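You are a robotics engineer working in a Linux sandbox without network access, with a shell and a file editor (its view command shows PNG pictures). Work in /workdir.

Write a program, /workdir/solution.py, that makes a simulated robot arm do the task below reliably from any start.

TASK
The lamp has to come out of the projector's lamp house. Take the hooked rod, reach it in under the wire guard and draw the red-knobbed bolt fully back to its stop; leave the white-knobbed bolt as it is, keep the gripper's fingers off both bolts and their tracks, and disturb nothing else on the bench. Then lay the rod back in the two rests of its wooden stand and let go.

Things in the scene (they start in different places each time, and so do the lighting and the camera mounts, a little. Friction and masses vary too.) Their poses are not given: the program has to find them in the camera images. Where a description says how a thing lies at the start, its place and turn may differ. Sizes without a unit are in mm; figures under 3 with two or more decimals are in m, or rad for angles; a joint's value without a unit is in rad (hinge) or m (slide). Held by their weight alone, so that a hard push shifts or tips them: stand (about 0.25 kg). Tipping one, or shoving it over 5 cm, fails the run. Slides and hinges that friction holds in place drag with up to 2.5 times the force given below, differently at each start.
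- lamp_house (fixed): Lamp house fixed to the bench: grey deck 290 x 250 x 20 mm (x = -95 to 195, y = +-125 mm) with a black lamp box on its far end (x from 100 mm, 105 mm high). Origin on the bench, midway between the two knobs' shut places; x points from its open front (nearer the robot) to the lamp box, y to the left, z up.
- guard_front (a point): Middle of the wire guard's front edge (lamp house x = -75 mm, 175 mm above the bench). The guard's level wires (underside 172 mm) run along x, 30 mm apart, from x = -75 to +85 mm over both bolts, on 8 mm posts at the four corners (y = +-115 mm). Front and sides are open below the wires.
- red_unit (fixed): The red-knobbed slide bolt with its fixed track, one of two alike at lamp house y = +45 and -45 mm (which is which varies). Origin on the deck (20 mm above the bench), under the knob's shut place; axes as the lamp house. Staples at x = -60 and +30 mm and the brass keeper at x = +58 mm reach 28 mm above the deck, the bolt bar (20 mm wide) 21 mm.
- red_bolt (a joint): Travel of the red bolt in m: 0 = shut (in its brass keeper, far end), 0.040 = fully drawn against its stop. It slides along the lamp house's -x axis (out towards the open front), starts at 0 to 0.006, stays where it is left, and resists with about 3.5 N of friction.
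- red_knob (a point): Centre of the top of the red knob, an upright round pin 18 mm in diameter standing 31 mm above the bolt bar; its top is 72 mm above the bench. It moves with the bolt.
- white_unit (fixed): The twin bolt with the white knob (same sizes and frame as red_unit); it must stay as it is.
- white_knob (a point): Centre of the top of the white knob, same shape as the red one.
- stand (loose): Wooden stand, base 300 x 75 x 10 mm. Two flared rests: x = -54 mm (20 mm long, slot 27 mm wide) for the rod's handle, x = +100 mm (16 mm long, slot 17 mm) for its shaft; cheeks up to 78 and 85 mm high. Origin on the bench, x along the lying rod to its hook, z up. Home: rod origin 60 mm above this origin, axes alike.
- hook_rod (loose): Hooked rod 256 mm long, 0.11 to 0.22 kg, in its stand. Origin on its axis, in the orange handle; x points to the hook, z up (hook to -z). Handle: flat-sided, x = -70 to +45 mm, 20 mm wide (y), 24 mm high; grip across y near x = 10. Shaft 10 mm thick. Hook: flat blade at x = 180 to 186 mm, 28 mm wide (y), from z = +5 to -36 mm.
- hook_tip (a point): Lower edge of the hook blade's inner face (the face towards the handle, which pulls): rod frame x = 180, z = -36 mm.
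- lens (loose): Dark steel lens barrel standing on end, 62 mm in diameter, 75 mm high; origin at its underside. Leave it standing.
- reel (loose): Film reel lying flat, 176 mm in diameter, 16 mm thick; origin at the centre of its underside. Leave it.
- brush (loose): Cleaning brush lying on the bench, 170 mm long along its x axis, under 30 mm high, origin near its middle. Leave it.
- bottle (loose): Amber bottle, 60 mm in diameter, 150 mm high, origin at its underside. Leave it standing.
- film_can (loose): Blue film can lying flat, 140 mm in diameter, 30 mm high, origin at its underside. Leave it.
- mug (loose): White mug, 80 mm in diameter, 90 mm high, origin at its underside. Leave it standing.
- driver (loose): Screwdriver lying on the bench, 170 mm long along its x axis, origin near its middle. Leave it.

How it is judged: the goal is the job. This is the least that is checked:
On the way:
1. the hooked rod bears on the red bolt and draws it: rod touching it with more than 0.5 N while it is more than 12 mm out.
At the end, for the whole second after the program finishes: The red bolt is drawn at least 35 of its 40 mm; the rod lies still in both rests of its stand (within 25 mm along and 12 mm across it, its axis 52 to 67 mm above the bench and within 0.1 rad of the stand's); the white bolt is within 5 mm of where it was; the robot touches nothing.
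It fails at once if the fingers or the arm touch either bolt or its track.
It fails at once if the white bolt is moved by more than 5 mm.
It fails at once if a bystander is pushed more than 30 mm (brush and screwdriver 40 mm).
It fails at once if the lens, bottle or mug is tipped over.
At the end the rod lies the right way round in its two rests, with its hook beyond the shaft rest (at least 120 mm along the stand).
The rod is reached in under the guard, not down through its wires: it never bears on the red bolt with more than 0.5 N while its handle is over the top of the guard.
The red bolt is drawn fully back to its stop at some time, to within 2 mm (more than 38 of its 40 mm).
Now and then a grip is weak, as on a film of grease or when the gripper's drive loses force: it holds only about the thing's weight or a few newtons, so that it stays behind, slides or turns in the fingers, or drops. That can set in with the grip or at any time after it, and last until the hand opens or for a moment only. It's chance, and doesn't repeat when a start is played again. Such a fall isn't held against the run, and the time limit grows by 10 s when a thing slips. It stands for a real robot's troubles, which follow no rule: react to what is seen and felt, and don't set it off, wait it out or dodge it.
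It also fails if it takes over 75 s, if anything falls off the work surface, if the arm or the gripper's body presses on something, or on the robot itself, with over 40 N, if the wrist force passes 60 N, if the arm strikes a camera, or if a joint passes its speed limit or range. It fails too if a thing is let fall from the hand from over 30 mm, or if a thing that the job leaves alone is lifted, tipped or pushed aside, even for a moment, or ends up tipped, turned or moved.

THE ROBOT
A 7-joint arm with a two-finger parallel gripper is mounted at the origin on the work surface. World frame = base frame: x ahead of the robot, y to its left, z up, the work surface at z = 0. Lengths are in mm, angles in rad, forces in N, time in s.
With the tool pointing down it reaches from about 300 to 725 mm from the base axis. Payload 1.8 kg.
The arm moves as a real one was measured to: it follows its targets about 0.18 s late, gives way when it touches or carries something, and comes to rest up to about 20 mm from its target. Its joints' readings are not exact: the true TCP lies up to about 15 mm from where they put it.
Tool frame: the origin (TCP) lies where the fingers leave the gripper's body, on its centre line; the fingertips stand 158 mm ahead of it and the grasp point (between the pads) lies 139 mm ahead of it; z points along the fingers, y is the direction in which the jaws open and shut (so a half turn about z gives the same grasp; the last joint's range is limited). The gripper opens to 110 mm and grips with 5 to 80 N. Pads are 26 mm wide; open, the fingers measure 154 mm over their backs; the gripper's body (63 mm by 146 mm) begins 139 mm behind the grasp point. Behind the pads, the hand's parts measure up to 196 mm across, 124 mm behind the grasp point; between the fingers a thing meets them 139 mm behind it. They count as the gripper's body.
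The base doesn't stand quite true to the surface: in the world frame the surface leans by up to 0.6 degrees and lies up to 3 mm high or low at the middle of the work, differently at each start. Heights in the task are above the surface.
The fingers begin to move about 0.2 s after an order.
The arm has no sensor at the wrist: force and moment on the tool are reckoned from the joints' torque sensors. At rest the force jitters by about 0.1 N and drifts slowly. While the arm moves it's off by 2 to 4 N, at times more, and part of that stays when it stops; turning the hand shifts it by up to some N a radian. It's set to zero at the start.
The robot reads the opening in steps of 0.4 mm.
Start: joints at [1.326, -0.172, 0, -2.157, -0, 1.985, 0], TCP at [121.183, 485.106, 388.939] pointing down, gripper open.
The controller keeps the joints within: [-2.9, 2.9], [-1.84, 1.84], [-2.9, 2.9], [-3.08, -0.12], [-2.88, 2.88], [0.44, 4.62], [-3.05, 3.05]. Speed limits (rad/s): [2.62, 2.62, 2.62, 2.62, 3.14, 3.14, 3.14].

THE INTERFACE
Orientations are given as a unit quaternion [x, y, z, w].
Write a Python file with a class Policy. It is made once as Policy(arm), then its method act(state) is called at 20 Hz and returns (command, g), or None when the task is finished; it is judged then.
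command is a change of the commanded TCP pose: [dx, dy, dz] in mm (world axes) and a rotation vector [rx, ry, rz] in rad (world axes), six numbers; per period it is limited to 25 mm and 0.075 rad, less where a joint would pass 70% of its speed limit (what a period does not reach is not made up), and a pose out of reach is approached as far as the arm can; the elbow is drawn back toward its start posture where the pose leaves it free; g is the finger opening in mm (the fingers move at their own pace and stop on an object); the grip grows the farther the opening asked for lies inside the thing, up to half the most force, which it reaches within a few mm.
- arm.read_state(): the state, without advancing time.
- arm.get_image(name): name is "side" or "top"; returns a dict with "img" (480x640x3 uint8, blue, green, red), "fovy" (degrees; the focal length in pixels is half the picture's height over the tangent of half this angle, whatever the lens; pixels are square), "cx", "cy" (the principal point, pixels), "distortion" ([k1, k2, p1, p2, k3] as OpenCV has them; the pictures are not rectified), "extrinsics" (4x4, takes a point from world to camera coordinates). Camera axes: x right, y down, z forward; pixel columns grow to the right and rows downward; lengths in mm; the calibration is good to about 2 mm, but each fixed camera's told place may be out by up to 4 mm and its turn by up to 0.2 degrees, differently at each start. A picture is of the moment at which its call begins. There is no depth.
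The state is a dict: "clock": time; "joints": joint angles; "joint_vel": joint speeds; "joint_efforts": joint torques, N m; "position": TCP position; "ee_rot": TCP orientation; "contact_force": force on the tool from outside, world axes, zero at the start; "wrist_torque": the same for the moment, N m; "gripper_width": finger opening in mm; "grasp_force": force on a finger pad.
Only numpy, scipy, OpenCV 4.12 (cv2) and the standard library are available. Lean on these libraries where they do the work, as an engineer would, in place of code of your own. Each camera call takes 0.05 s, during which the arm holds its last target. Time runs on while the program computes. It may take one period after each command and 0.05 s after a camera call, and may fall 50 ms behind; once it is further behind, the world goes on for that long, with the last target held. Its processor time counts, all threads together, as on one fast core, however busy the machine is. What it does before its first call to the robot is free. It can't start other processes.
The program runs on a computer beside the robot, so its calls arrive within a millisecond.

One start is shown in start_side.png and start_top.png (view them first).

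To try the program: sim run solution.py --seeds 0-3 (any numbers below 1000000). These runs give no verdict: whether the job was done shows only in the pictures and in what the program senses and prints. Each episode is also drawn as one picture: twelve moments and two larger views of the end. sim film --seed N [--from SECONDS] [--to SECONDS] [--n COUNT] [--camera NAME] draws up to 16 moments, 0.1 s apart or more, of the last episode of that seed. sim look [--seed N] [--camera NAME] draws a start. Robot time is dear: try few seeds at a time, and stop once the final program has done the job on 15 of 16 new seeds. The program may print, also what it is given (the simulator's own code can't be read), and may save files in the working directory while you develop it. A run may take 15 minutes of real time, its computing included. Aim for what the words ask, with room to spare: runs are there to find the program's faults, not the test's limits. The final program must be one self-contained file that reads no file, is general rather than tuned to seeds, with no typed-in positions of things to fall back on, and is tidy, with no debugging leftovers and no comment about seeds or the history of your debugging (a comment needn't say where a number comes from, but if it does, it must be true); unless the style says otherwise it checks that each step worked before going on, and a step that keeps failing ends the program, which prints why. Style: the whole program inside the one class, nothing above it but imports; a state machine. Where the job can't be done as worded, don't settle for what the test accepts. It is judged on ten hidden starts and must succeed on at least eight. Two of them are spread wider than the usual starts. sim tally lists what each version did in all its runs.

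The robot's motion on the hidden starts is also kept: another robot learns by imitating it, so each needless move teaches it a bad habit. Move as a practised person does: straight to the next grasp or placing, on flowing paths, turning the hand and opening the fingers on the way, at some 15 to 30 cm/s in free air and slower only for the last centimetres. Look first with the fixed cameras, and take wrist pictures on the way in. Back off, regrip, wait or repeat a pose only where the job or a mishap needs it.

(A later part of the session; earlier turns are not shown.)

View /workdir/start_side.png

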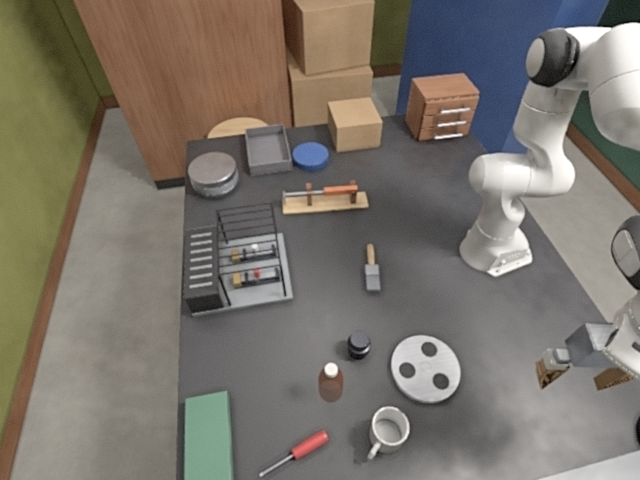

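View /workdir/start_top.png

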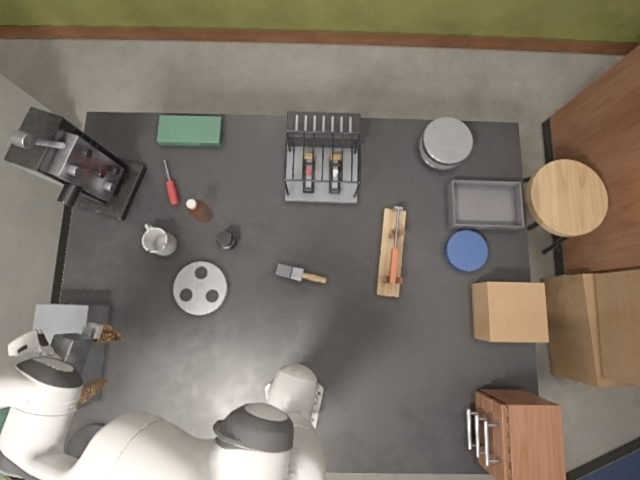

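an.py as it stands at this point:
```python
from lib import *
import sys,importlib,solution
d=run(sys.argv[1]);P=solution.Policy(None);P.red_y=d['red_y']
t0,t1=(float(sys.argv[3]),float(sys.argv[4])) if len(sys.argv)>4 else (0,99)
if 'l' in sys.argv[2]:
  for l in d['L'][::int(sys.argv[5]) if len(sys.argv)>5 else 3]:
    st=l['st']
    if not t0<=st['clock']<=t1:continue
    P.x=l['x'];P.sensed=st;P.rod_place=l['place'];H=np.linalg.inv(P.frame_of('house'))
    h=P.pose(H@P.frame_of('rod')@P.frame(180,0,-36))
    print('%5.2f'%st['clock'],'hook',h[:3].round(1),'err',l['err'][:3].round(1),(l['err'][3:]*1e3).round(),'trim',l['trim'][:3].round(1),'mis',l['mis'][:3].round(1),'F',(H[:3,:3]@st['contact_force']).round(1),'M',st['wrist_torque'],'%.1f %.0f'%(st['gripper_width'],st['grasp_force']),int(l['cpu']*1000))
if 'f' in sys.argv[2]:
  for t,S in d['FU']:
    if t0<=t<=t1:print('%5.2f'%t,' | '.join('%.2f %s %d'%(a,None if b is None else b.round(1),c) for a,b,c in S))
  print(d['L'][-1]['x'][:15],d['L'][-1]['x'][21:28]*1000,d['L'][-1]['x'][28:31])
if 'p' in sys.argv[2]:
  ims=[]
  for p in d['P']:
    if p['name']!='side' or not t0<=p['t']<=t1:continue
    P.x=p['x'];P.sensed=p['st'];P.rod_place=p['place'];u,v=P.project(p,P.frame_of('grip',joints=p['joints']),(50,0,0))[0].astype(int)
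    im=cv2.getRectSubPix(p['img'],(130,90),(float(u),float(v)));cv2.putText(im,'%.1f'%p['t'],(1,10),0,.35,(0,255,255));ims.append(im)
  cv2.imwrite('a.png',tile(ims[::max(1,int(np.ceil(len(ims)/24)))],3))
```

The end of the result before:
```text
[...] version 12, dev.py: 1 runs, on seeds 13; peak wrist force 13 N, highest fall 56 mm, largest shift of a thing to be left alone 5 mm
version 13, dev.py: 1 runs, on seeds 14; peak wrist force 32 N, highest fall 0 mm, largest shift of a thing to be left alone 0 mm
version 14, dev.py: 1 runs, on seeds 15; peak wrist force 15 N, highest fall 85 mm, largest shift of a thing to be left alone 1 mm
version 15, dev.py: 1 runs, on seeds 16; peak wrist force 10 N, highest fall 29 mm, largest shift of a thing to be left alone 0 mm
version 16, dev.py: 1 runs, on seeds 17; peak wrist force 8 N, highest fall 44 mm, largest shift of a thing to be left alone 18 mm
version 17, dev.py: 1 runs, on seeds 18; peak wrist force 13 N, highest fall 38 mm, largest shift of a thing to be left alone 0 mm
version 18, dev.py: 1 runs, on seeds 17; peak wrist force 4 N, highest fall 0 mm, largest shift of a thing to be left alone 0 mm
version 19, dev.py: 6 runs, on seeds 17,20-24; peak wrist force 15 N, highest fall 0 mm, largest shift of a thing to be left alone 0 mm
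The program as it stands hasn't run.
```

```bash
cd /workdir && sed -n 696,748p solution.py; python3 an.py 23 l 7.5 13 1 | cut -c1-220
```

```text

        The handle must match by at least `least`. The steel shaft's look depends on the light, so it counts only
        when it is very clear, and it cannot show that a held rod has not slid.
        """
        *handle, shaft = self.rod_sightings(picture, reach)
        in_view = [sighting for sighting in handle if "hidden" not in sighting]
        found = bool(in_view) and in_view[0]["score"] >= least and self.fuse(in_view[:1])
        if found:
            self.fuse(in_view[1:])
        if shaft["score"] > 0.66 and (found or self.rod_place != "grip"):
            found += self.fuse([shaft])
        return np.mean([sighting["score"] for sighting in in_view + [shaft]]) if found else 0.0

    # ------------------------------------------------------------------ matching and filtering

    def plan_view(self, picture, plane, corner, tiles):
        """The picture laid flat on a frame's x-y plane, 4 mm to the pixel: rows go by x, columns by y."""
        xs, ys = (start + 18 + 40.0 * np.arange(count) for start, count in zip(corner, tiles))
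        pixels = self.project(picture, plane, np.stack(np.meshgrid(xs, ys, [0], indexing="ij"), -1))
        pixels = cv2.resize(pixels.reshape(*tiles, 2).astype(np.float32), None, fx=10, fy=10)
        return cv2.remap(picture["img"], pixels, None, cv2.INTER_LINEAR).astype(np.float32)

    def bench_view(self, picture, height):
        corner = (110, -660)
        return self.plan_view(picture, self.frame_of("bench") @ self.frame(z=height), corner, (23, 30)), corner

    @staticmethod
    def search(plan, corner, bars, yaws):
        """The place and yaw in a plan view that best suit a pattern of bright bars (y, length, width)."""
        radius = int(max(np.hypot(length / 2, abs(y) + width / 2) for y, length, width in bars) / 4) + 4
        xs, ys = np.mgrid[-radius:radius + 1, -radius:radius + 1] * 4.0
        plan, fits = cv2.GaussianBlur(plan, None, 0.8), []
        for yaw in yaws:
            along, across = xs * np.cos(yaw) + ys * np.sin(yaw), ys * np.cos(yaw) - xs * np.sin(yaw)
            depth = np.max([np.minimum(length / 2 - abs(along), width / 2 - abs(across - y))
                            for y, length, width in bars], axis=0)
            near, pattern = depth > -14, np.clip(0.5 + depth / 6, 0, 1)
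            pattern = ((pattern - pattern[near].mean()) * near).astype(np.float32)
            _, score, _, (column, row) = cv2.minMaxLoc(cv2.matchTemplate(plan, pattern, cv2.TM_CCORR))
            fits.append((score, corner[0] + 4 * (row + radius), corner[1] + 4 * (column + radius), yaw))
        return max(fits)[1:]

    def paint(self, picture, frame, solids, canvas, corner, scale):
        """Paints solids, in the order given, on an enlarged cut-out of the picture."""
        eye = np.linalg.inv(self.extrinsics(picture) @ frame)[:3, 3]
        corners = np.concatenate([rings.reshape(-1, 3) for _, rings in solids])
        pixels = (self.project(picture, frame, corners) - corner + 0.5) * scale - 0.5
        pixels = np.round(pixels * 16).astype(np.int32)
        faces, colours, start = [], [], 0
        for colour, rings in solids:
            count = rings.shape[1]
            lower = list(range(start, start + count))
            faces += [lower[::-1], [i + count for i in lower]]
 7.53 hook [  25.  -223.1  108.6] err [-0.  -2.4 -3.1] [-2. -1. -4.] trim [-0.8 -2.7  5.2] mis [ 1.6 -9.3  2.3] F [-1.9 -7.8 -1.7] M [ 0.09 -0.14  0.38] 17.4 40 1
 7.58 hook [  15.5 -219.6  109. ] err [-0.2 -2.2 -3.4] [-2.  1. -5.] trim [-0.8 -3.   4.8] mis [ 1.7 -9.1  2.3] F [-2.7 -8.2 -1.5] M [ 0.14 -0.13  0.5 ] 17.4 40 128
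 7.67 hook [  -3.6 -211.7  109.2] err [-0.4 -2.5 -3.1] [-3.  6. -5.] trim [-0.9 -3.3  4.3] mis [ 1.8 -8.9  2.3] F [-1.7 -6.3  1.1] M [ 0.71 -0.14  0.18] 17.4 40 3
 7.72 hook [ -12.6 -208.1  109. ] err [-0.9 -1.8 -2.8] [-4.  8. -4.] trim [-1.  -3.5  4. ] mis [ 1.9 -8.7  2.3] F [-1.3 -6.8 -0.5] M [ 0.31 -0.24  0.29] 17.4 40 2
 7.78 hook [ -22.3 -204.9  108.2] err [-0.7 -1.1 -2.4] [-4.  7. -3.] trim [-1.1 -3.7  3.7] mis [ 2.  -8.5  2.3] F [-1.7 -8.6 -2.9] M [-0.05 -0.15  0.4 ] 17.4 40 5
 7.83 hook [ -33.1 -201.9  107.1] err [ 0.4 -0.7 -1.9] [-4.  3. -0.] trim [-1.  -3.8  3.4] mis [ 2.1 -8.3  2.3] F [-1.2 -7.7 -1.3] M [ 0.28 -0.17  0.23] 17.4 40 3
 7.88 hook [ -43.8 -199.5  106.7] err [ 1.7 -0.1 -1.5] [-4. -0.  3.] trim [-0.8 -3.8  3.2] mis [ 2.2 -8.2  2.3] F [-2.9 -6.  -0.3] M [ 0.42 -0.23  0.47] 17.4 40 130
 7.97 hook [ -64.5 -194.5  105.5] err [ 3.4  1.5 -1.1] [-1. -4.  8.] trim [-0.4 -3.6  3.1] mis [ 2.4 -8.   2.3] F [-3.6 -7.5 -2.2] M [ 0.28 -0.03  0.44] 17.4 40 6
 8.03 hook [ -73.1 -192.1  105.7] err [ 3.   3.1 -1.3] [-1. -3. 10.] trim [ 0.  -3.2  2.9] mis [ 2.5 -7.8  2.3] F [-1.4 -8.8 -1.1] M [ 0.19 -0.25  0.3 ] 17.4 40 1
 8.07 hook [ -82.3 -189.2  105.7] err [ 2.7  3.9 -1.4] [ 1. -3.  8.] trim [ 0.4 -2.7  2.7] mis [ 2.6 -7.7  2.3] F [-2.1 -8.2 -1.8] M [ 0.04 -0.18  0.42] 17.4 40 4
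 8.12 hook [ -91.9 -185.3  105.5] err [ 2.6  3.8 -1.5] [ 3. -4.  6.] trim [ 0.7 -2.2  2.5] mis [ 2.7 -7.6  2.3] F [-3.2 -8.4 -0.2] M [ 0.39 -0.23  0.48] 17.4 40 5
 8.18 hook [-100.7 -181.3  105.4] err [ 2.   3.4 -1.7] [ 4. -4.  4.] trim [ 1.  -1.7  2.3] mis [ 2.8 -7.4  2.3] F [-3.4 -8.1 -2.2] M [ 0.08 -0.04  0.47] 17.4 40 127
 8.28 hook [-114.7 -171.6  105.8] err [-0.1  1.9 -1.8] [ 4. -0.  2.] trim [ 1.  -1.5  2.1] mis [ 2.9 -7.3  2.3] F [-2.3 -8.9 -1.2] M [ 0.46 -0.02  0.11] 17.4 40 2
 8.32 hook [-118.9 -167.1  106.3] err [-0.6  2.6 -1.8] [3. 4. 2.] trim [ 0.9 -1.2  1.8] mis [ 3.  -7.1  2.3] F [-4.4 -8.4 -2. ] M [0.07 0.05 0.45] 17.4 40 3
 8.38 hook [-121.4 -162.1  106.7] err [-0.8  3.2 -1.9] [4. 7. 1.] trim [ 0.8 -0.7  1.6] mis [ 3.2 -7.   2.3] F [-3.5 -8.7 -3.4] M [-0.16  0.17  0.29] 17.4 40 1
 8.43 hook [-122.6 -155.7  106.8] err [-0.6  3.6 -1.8] [ 5.  9. -1.] trim [ 0.7 -0.3  1.4] mis [ 3.3 -6.9  2.3] F [-2.3 -7.6 -2.5] M [-0.14 -0.07  0.32] 17.4 40 2
 8.47 hook [-122.8 -148.7  106.5] err [ 0.6  3.8 -1.3] [ 6. 10. -2.] trim [0.8 0.2 1.2] mis [ 3.4 -6.7  2.3] F [-2.6 -7.4 -1.3] M [ 0.11 -0.06  0.24] 17.4 40 165
 8.57 hook [-123.2 -131.6  104.5] err [ 3.4  4.5 -0.3] [ 5.  7. -1.] trim [1.2 0.8 1.2] mis [ 3.5 -6.5  2.4] F [-3.4 -5.9 -1.3] M [ 0.26 -0.24  0.48] 17.4 40 2
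 8.62 hook [-122.8 -123.   103.3] err [4.6 5.8 0.2] [2. 5. 1.] trim [1.8 1.6 1.2] mis [ 3.7 -6.4  2.4] F [-3.2 -7.8 -1.5] M [ 0.1  -0.18  0.44] 17.4 40 7
 8.68 hook [-122.1 -114.2  102.3] err [5.2 6.4 0.5] [2. 2. 2.] trim [2.5 2.4 1.3] mis [ 3.8 -6.3  2.4] F [-3.2 -6.7 -2.3] M [-0.07 -0.09  0.44] 17.4 40 3
 8.72 hook [-120.7 -104.   101.8] err [4.6 5.9 0.5] [3. 1. 3.] trim [3.1 3.2 1.3] mis [ 4.  -6.2  2.4] F [-2.8 -7.2 -2.1] M [-0.02 -0.14  0.39] 17.4 40 9
 8.78 hook [-118.3  -92.9  101.8] err [3.2 4.9 0.3] [3. 1. 4.] trim [3.5 3.8 1.4] mis [ 4.1 -6.1  2.4] F [-2.3 -7.  -1.5] M [ 0.1  -0.27  0.33] 17.4 40 141
 8.88 hook [-114.   -70.3  101.2] err [-0.1  2.1  0.4] [0. 2. 5.] trim [3.5 4.1 1.4] mis [ 4.3 -6.   2.4] F [-3.5 -6.5 -0.9] M [ 0.34 -0.51  0.57] 17.4 40 5
 8.93 hook [-112.5  -60.8  100.3] err [-1.  1.  1.] [-3.  1.  6.] trim [3.4 4.2 1.6] mis [ 4.5 -5.9  2.4] F [-2.7 -6.4 -1.3] M [ 0.31 -0.41  0.42] 17.4 40 2
 8.97 hook [-111.2  -53.2   99.2] err [-1.9  0.   1.8] [-4.  0.  8.] trim [3.1 4.2 1.8] mis [ 4.7 -5.9  2.3] F [-4.  -7.4 -2.7] M [ 0.26 -0.34  0.53] 17.4 40 2
 9.03 hook [-109.4  -47.7   98. ] err [-2.6 -0.9  2.6] [-5. -1. 10.] trim [2.8 4.1 2.1] mis [ 4.8 -5.8  2.3] F [-2.5 -6.2 -1.8] M [ 0.3  -0.34  0.24] 17.4 40 3
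 9.07 hook [-107.3  -43.    97.1] err [-2.8 -2.   3.1] [-9. -2. 10.] trim [2.4 3.8 2.5] mis [ 5.  -5.8  2.3] F [-3.9 -6.2 -2.3] M [ 0.3  -0.28  0.43] 17.4 40 38
 9.18 hook [-100.2  -39.    95.7] err [-2.7 -4.7  3.4] [-8. -6.  5.] trim [2.1 3.2 3. ] mis [ 5.2 -5.9  2.2] F [-4.3 -6.9 -3.6] M [-0.15 -0.29  0.62] 17.4 40 2
 9.22 hook [-96.  -38.5  95.2] err [-1.3 -6.   3.1] [-5. -8.  2.] trim [1.9 2.4 3.4] mis [ 5.4 -6.   2.2] F [-3.4 -8.  -2.2] M [ 0.15 -0.24  0.33] 17.4 40 4
 9.28 hook [-90.3 -38.7  95.3] err [-0.  -6.5  2.5] [-2. -8.  0.] trim [1.9 1.6 3.7] mis [ 5.5 -6.   2.2] F [-5.2 -6.8 -2.2] M [ 0.1  -0.24  0.63] 17.4 40 1
 9.32 hook [-83.  -39.2  96. ] err [ 0.4 -6.3  1.7] [-0. -6. -1.] trim [1.9 0.8 3.9] mis [ 5.5 -6.1  2.1] F [-3.7 -8.3 -1.7] M [ 0.17 -0.3   0.38] 17.4 40 4
 9.38 hook [-75.  -39.9  96.5] err [ 0.2 -5.6  0.8] [ 1. -4. -2.] trim [2. 0. 4.] mis [ 5.5 -6.2  2.1] F [-3.6 -7.1 -1.5] M [ 0.11 -0.33  0.45] 17.4 40 135
 9.47 hook [-57.8 -42.   97.3] err [-1.  -2.9 -0.5] [ 3.  0. -4.] trim [ 1.8 -0.3  4. ] mis [ 5.5 -6.4  2.1] F [-3.5 -7.9 -2.1] M [-0.12 -0.41  0.59] 17.4 40 6
 9.53 hook [-50.2 -43.   97. ] err [-0.8 -2.1 -0.6] [ 4.  0. -6.] trim [ 1.7 -0.6  3.9] mis [ 5.5 -6.5  2.1] F [-4.3 -7.8 -1. ] M [ 0.12 -0.39  0.6 ] 17.4 40 5
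 9.57 hook [-42.5 -43.9  96.5] err [-0.6 -1.2 -0.6] [ 4.  0. -5.] trim [ 1.6 -0.8  3.8] mis [ 5.5 -6.7  2.1] F [-3.5 -8.5 -1.2] M [ 0.13 -0.31  0.44] 17.4 40 6
 9.62 hook [-34.4 -44.6  96.1] err [-0.9 -0.3 -0.6] [ 4.  1. -5.] trim [ 1.5 -0.8  3.7] mis [ 5.5 -6.8  2.1] F [-4.4 -8.4 -1.4] M [ 0.08 -0.38  0.63] 17.4 40 3
 9.68 hook [-26.3 -45.   95.5] err [-1.4  0.3 -0.4] [ 4.  2. -4.] trim [ 1.3 -0.8  3.7] mis [ 5.5 -6.9  2.2] F [-3.7 -7.8 -2.1] M [-0.03 -0.34  0.51] 17.4 40 39
 9.78 hook [-10.7 -45.3  93.9] err [-1.8  0.9  0.2] [ 3.  2. -3.] trim [ 1.1 -0.6  3.7] mis [ 5.5 -7.1  2.2] F [-2.1 -7.6 -0.8] M [ 0.1  -0.52  0.4 ] 17.4 40 2
 9.82 hook [ -4.2 -45.2  92.7] err [-1.2  0.6  0.8] [ 3.  1. -3.] trim [ 0.9 -0.6  3.8] mis [ 5.5 -7.2  2.2] F [-2.7 -7.3 -1.3] M [ 0.11 -0.46  0.45] 17.4 40 3
 9.88 hook [  1.7 -45.1  91.4] err [-0.6  0.3  1.6] [ 3.  1. -3.] trim [ 0.9 -0.5  4. ] mis [ 5.5 -7.3  2.2] F [-2.7 -8.  -2.4] M [-0.05 -0.4   0.47] 17.4 40 4
 9.93 hook [  6.9 -45.3  90.4] err [-0.4  0.4  2.3] [ 3.  1. -3.] trim [ 0.8 -0.5  4.3] mis [ 5.4 -7.5  2.2] F [-2.6 -8.1 -1.8] M [ 0.04 -0.47  0.48] 17.4 40 4
 9.97 hook [ 11.2 -45.4  89.5] err [-0.4  0.7  3. ] [ 2.  1. -3.] trim [ 0.8 -0.4  4.7] mis [ 5.3 -7.6  2.2] F [-2.4 -7.  -2.6] M [-0.12 -0.44  0.46] 17.4 40 136
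10.07 hook [ 15.6 -46.5  87.6] err [-0.4  1.7  4.2] [ 3.  1. -2.] trim [ 0.7 -0.2  5.2] mis [ 5.2 -7.7  2.3] F [-1.3 -5.8 -2.7] M [-0.14 -0.39  0.3 ] 17.4 40 5
10.12 hook [ 16.  -47.1  86.7] err [-0.3  2.1  4.1] [ 3.  1. -1.] trim [0.7 0.1 5.8] mis [ 5.2 -7.7  2.3] F [-2.  -6.3 -2.6] M [-0.11 -0.28  0.28] 17.4 40 3
10.18 hook [ 16.  -47.3  85.9] err [-0.3  2.3  3.3] [ 2.  0. -0.] trim [0.6 0.4 6.2] mis [ 5.1 -7.8  2.3] F [-1.4 -6.2 -1.1] M [ 0.13 -0.32  0.16] 17.4 40 4
10.22 hook [ 16.1 -47.4  85.1] err [-0.4  2.4  1.8] [2. 0. 0.] trim [0.6 0.7 6.4] mis [ 5.1 -7.8  2.4] F [-1.3 -6.1 -1.1] M [ 0.11 -0.32  0.13] 17.4 40 3
10.28 hook [ 16.3 -47.3  84.2] err [-0.9  2.5  0.1] [2. 1. 0.] trim [0.5 1.1 6.5] mis [ 5.  -7.8  2.4] F [-1.5 -6.3 -1.5] M [ 0.07 -0.29  0.18] 17.4 40 121
10.38 hook [ 17.  -47.3  80.6] err [-1.5  2.8 -2.7] [1. 3. 0.] trim [0.3 1.4 6.1] mis [ 4.9 -7.8  2.4] F [-2.3 -6.7 -1. ] M [ 0.15 -0.42  0.3 ] 17.4 40 1
10.43 hook [ 16.8 -47.5  78. ] err [-1.4  2.9 -3.6] [1. 3. 0.] trim [0.1 1.8 5.6] mis [ 4.8 -7.8  2.4] F [-2.4 -6.5 -2.1] M [-0.05 -0.26  0.3 ] 17.4 40 6
10.47 hook [ 16.8 -47.6  75.1] err [-1.4  3.  -4.1] [1. 3. 0.] trim [-0.1  2.2  5.1] mis [ 4.8 -7.8  2.4] F [-1.9 -6.  -0.9] M [ 0.08 -0.36  0.27] 17.4 40 3
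10.53 hook [ 16.7 -47.5  71.5] err [-1.3  2.9 -3.9] [1. 4. 0.] trim [-0.3  2.6  4.6] mis [ 4.8 -7.7  2.4] F [-2.4 -8.  -0.3] M [ 0.26 -0.46  0.32] 17.4 40 3
10.57 hook [ 16.5 -47.3  67.6] err [-1.1  2.7 -3.3] [0. 3. 0.] trim [-0.4  2.9  4.2] mis [ 4.7 -7.7  2.4] F [-3.2 -8.8 -1.5] M [ 0.11 -0.41  0.42] 17.4 40 122
10.68 hook [ 15.  -46.6  59.9] err [-0.1  1.7 -0.8] [-2.  1.  1.] trim [-0.4  3.1  4.1] mis [ 4.6 -7.6  2.4] F [-3.3 -7.6 -1. ] M [ 0.27 -0.46  0.45] 17.4 40 2
10.72 hook [ 14.2 -46.1  56.9] err [1.  1.  0.4] [-3. -1.  1.] trim [-0.3  3.3  4.1] mis [ 4.6 -7.6  2.4] F [-4.2 -8.  -1.7] M [ 0.19 -0.42  0.58] 17.4 40 5
10.78 hook [ 13.6 -45.7  54.8] err [0.7 0.8 1.5] [-3. -2.  1.] trim [-0.2  3.4  4.3] mis [ 4.6 -7.5  2.4] F [-3.7 -8.4 -1.8] M [ 0.19 -0.4   0.5 ] 17.4 40 2
10.82 hook [ 13.1 -45.3  53.4] err [0.6 0.5 2.3] [-4. -4.  2.] trim [-0.1  3.4  4.6] mis [ 4.6 -7.5  2.4] F [-2.6 -8.4 -2.4] M [-0.01 -0.33  0.35] 17.4 40 2
10.88 hook [ 11.8 -45.   52.1] err [1.1 0.2 3.2] [-5. -6.  3.] trim [0.  3.4 5. ] mis [ 4.6 -7.4  2.4] F [-0.9 -8.5 -1.5] M [ 0.1  -0.43  0.1 ] 17.4 40 115
10.97 hook [  8.4 -44.2  49.3] err [ 3.1 -0.9  5.2] [ -8. -11.   4.] trim [0.4 3.3 5.7] mis [ 4.6 -7.4  2.4] F [-1.2 -7.4 -3.1] M [-0.13 -0.25  0.11] 17.4 40 5
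11.03 hook [  6.7 -43.9  48.1] err [ 1.4 -0.5  6.1] [-10. -13.   5.] trim [0.6 3.3 6.5] mis [ 4.6 -7.3  2.4] F [-1.6 -7.2 -1.4] M [ 0.15 -0.39  0.17] 17.4 40 5
11.07 hook [  5.5 -43.6  47.1] err [ 1.1 -0.5  6.8] [-10. -15.   6.] trim [0.8 3.2 7.4] mis [ 4.6 -7.3  2.4] F [-0.9 -7.8 -2.3] M [-0.01 -0.62  0.14] 17.4 40 3
11.12 hook [  4.9 -43.5  46.7] err [ 0.4 -0.5  7.1] [-10. -15.   6.] trim [0.8 3.1 8.3] mis [ 4.6 -7.3  2.4] F [ 0.1 -8.2 -2.6] M [-0.17 -1.    0.16] 17.4 40 3
11.18 hook [  4.7 -43.4  46.7] err [-0.1 -0.4  7. ] [ -9. -15.   7.] trim [0.8 3.1 9.2] mis [ 4.6 -7.3  2.4] F [ 0.7 -8.  -2.2] M [-0.12 -1.18  0.18] 17.4 40 134
11.28 hook [  4.4 -43.7  47.7] err [ 0.2 -0.5  6.3] [ -7. -14.   7.] trim [ 0.8  3.  10. ] mis [ 4.5 -7.2  2.4] F [ 0.6 -7.9 -1.6] M [-0.09 -1.36  0.29] 17.4 40 2
11.32 hook [  4.  -43.8  48.4] err [ 0.2 -0.5  5.7] [ -7. -13.   7.] trim [ 0.9  2.9 10.7] mis [ 4.5 -7.2  2.4] F [ 0.6 -8.6 -2.1] M [-0.18 -1.35  0.26] 17.4 40 4
11.38 hook [  3.7 -44.   49.4] err [ 0.3 -0.4  4.9] [ -6. -11.   6.] trim [ 0.9  2.9 11.4] mis [ 4.5 -7.2  2.4] F [ 0.6 -8.  -1.6] M [-0.13 -1.42  0.28] 17.4 40 6
11.43 hook [  3.2 -44.3  50.3] err [ 0.4 -0.3  4.2] [ -6. -10.   6.] trim [ 1.   2.9 11.9] mis [ 4.5 -7.2  2.4] F [ 0.1 -7.5 -1.8] M [-0.17 -1.44  0.41] 17.4 40 3
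11.47 hook [  3.1 -44.3  51.3] err [ 0.4 -0.1  3.4] [-5. -9.  6.] trim [ 1.   2.8 12.4] mis [ 4.4 -7.2  2.4] F [ 1.5 -7.5 -2.3] M [-0.24 -1.41  0.21] 17.4 40 122
11.57 hook [  2.1 -44.9  53.2] err [1.1 0.  2. ] [-4. -6.  6.] trim [ 1.2  2.8 12.6] mis [ 4.4 -7.2  2.4] F [ 1.3 -7.5 -1.4] M [-0.16 -1.56  0.26] 17.4 40 2
11.62 hook [  1.7 -45.2  53.9] err [0.6 0.4 1.4] [-3. -5.  6.] trim [ 1.2  2.9 12.8] mis [ 4.3 -7.2  2.5] F [ 1.6 -7.7 -1.7] M [-0.2  -1.6   0.28] 17.4 40 4
11.68 hook [  1.3 -45.4  54.5] err [0.7 0.6 1. ] [-3. -4.  6.] trim [ 1.3  3.  12.9] mis [ 4.3 -7.2  2.5] F [ 2.3 -7.4 -2. ] M [-0.26 -1.62  0.17] 17.4 40 3
11.72 hook [  0.8 -45.7  54.9] err [0.8 0.8 0.6] [-3. -4.  6.] trim [ 1.4  3.1 13. ] mis [ 4.3 -7.2  2.5] F [ 2.3 -7.4 -2.2] M [-0.3  -1.67  0.2 ] 17.4 40 2
11.78 hook [  1.  -45.6  55.3] err [0.8 0.9 0.5] [-2. -3.  6.] trim [ 1.5  3.2 13.1] mis [ 4.1 -7.2  2.6] F [ 2.4 -7.4 -2.1] M [-0.31 -1.68  0.22] 17.4 40 122
11.88 hook [  0.1 -45.9  55.5] err [1.3 0.9 0.5] [-2. -3.  6.] trim [ 1.7  3.3 13.1] mis [ 4.  -7.3  2.6] F [ 4.3 -6.9 -2.3] M [-0.37 -2.33  0.19] 17.4 40 5
11.93 hook [  0.1 -46.   55.8] err [0.3 1.2 0.3] [-2. -2.  6.] trim [ 1.7  3.5 13.2] mis [ 3.9 -7.3  2.6] F [ 2.8 -7.1 -1.4] M [-0.27 -1.97  0.25] 17.4 40 5
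11.97 hook [ -0.  -46.1  56. ] err [0.5 1.2 0.2] [-2. -2.  5.] trim [ 1.8  3.6 13.2] mis [ 3.9 -7.3  2.7] F [ 4.3 -7.  -2.1] M [-0.39 -2.48  0.29] 17.4 40 3
12.03 hook [  0.  -46.1  56.2] err [0.4 1.2 0.1] [-1. -1.  5.] trim [ 1.9  3.8 13.2] mis [ 3.8 -7.3  2.7] F [ 5.  -7.1 -2.3] M [-0.42 -2.55  0.22] 17.4 40 4
12.07 hook [  0.6 -45.9  56.8] err [0.4 1.1 0. ] [-1. -1.  5.] trim [ 1.9  3.9 13.2] mis [ 3.7 -7.3  2.7] F [ 5.  -6.9 -2. ] M [-0.43 -2.47  0.18] 17.4 40 119
12.18 hook [  0.3 -45.9  57. ] err [ 0.6  1.  -0. ] [-1. -0.  5.] trim [ 2.   4.  13.2] mis [ 3.6 -7.4  2.8] F [ 5.6 -6.7 -2.7] M [-0.58 -2.84  0.29] 17.4 40 5
12.22 hook [  0.  -45.9  57. ] err [ 0.6  1.  -0. ] [-1. -0.  5.] trim [ 2.1  4.2 13.2] mis [ 3.5 -7.4  2.8] F [ 5.7 -6.9 -2.6] M [-0.59 -2.83  0.27] 17.4 40 1
12.28 hook [ -0.4 -45.9  56.9] err [0.7 1.  0.1] [-1. -0.  5.] trim [ 2.2  4.3 13.2] mis [ 3.5 -7.4  2.8] F [ 5.6 -7.  -2.8] M [-0.62 -2.84  0.29] 17.4 40 4
12.32 hook [ -0.9 -45.9  56.6] err [0.9 0.9 0.3] [-2. -1.  5.] trim [ 2.3  4.4 13.3] mis [ 3.4 -7.4  2.8] F [ 5.8 -6.9 -2.7] M [-0.61 -2.88  0.29] 17.4 40 4
12.38 hook [ -1.  -45.8  56.5] err [0.9 0.9 0.6] [-2. -2.  5.] trim [ 2.4  4.5 13.3] mis [ 3.3 -7.4  2.9] F [ 5.2 -6.4 -2.8] M [-0.69 -2.88  0.38] 17.4 40 127
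12.47 hook [ -2.8 -45.8  55.6] err [1.9 0.5 1.3] [-2. -3.  6.] trim [ 2.6  4.6 13.5] mis [ 3.3 -7.4  2.9] F [ 6.5 -6.4 -2.9] M [-0.74 -2.86  0.14] 17.4 40 6
12.53 hook [ -3.6 -45.8  55.3] err [1.1 0.8 1.5] [-2. -4.  6.] trim [ 2.8  4.7 13.7] mis [ 3.2 -7.5  2.9] F [ 6.1 -5.7 -2.7] M [-0.75 -2.88  0.24] 17.4 40 4
12.57 hook [ -4.4 -45.9  55.2] err [1.  0.8 1.6] [-2. -4.  7.] trim [ 2.9  4.8 13.9] mis [ 3.2 -7.5  2.9] F [ 6.6 -5.7 -3.2] M [-0.81 -2.84  0.14] 17.4 40 1
12.62 hook [ -5.  -45.8  55.1] err [1.  0.8 1.6] [-2. -5.  7.] trim [ 3.   4.9 14.1] mis [ 3.2 -7.5  2.9] F [ 7.2 -5.3 -3.2] M [-0.87 -2.85  0.05] 17.4 40 2
12.68 hook [ -5.5 -45.8  55.6] err [1.1 0.7 1.5] [-2. -5.  6.] trim [ 3.2  5.  14.3] mis [ 3.1 -7.4  2.9] F [ 6.3 -6.  -3. ] M [-0.85 -2.89  0.2 ] 17.4 40 129
12.78 hook [ -7.8 -45.8  55.6] err [2.3 0.1 1.4] [-1. -6.  5.] trim [ 3.5  5.  14.5] mis [ 3.  -7.4  2.9] F [ 5.7 -5.7 -3.6] M [-0.9  -2.84  0.28] 17.4 40 1
12.82 hook [ -8.9 -45.8  55.7] err [1.3 0.5 1.3] [-1. -6.  5.] trim [ 3.7  5.1 14.7] mis [ 3.  -7.4  2.9] F [ 5.3 -6.2 -3.7] M [-0.91 -2.86  0.37] 17.4 40 3
12.88 hook [-10.  -45.8  55.8] err [1.3 0.5 1.2] [-1. -6.  5.] trim [ 3.8  5.1 14.8] mis [ 2.9 -7.4  2.9] F [ 5.5 -6.4 -3.6] M [-0.9  -2.86  0.31] 17.4 40 2
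12.93 hook [-11.1 -45.7  55.8] err [1.3 0.4 1.1] [-1. -6.  4.] trim [ 4.   5.2 15. ] mis [ 2.9 -7.4  2.9] F [ 4.4 -6.4 -3.7] M [-0.92 -2.9   0.54] 17.4 40 1
12.97 hook [-12.  -45.7  56.1] err [1.4 0.4 1.1] [-1. -7.  4.] trim [ 4.2  5.3 15.1] mis [ 2.9 -7.3  2.9] F [ 5.6 -6.5 -4.1] M [-1.   -2.87  0.34] 17.4 40 129
```

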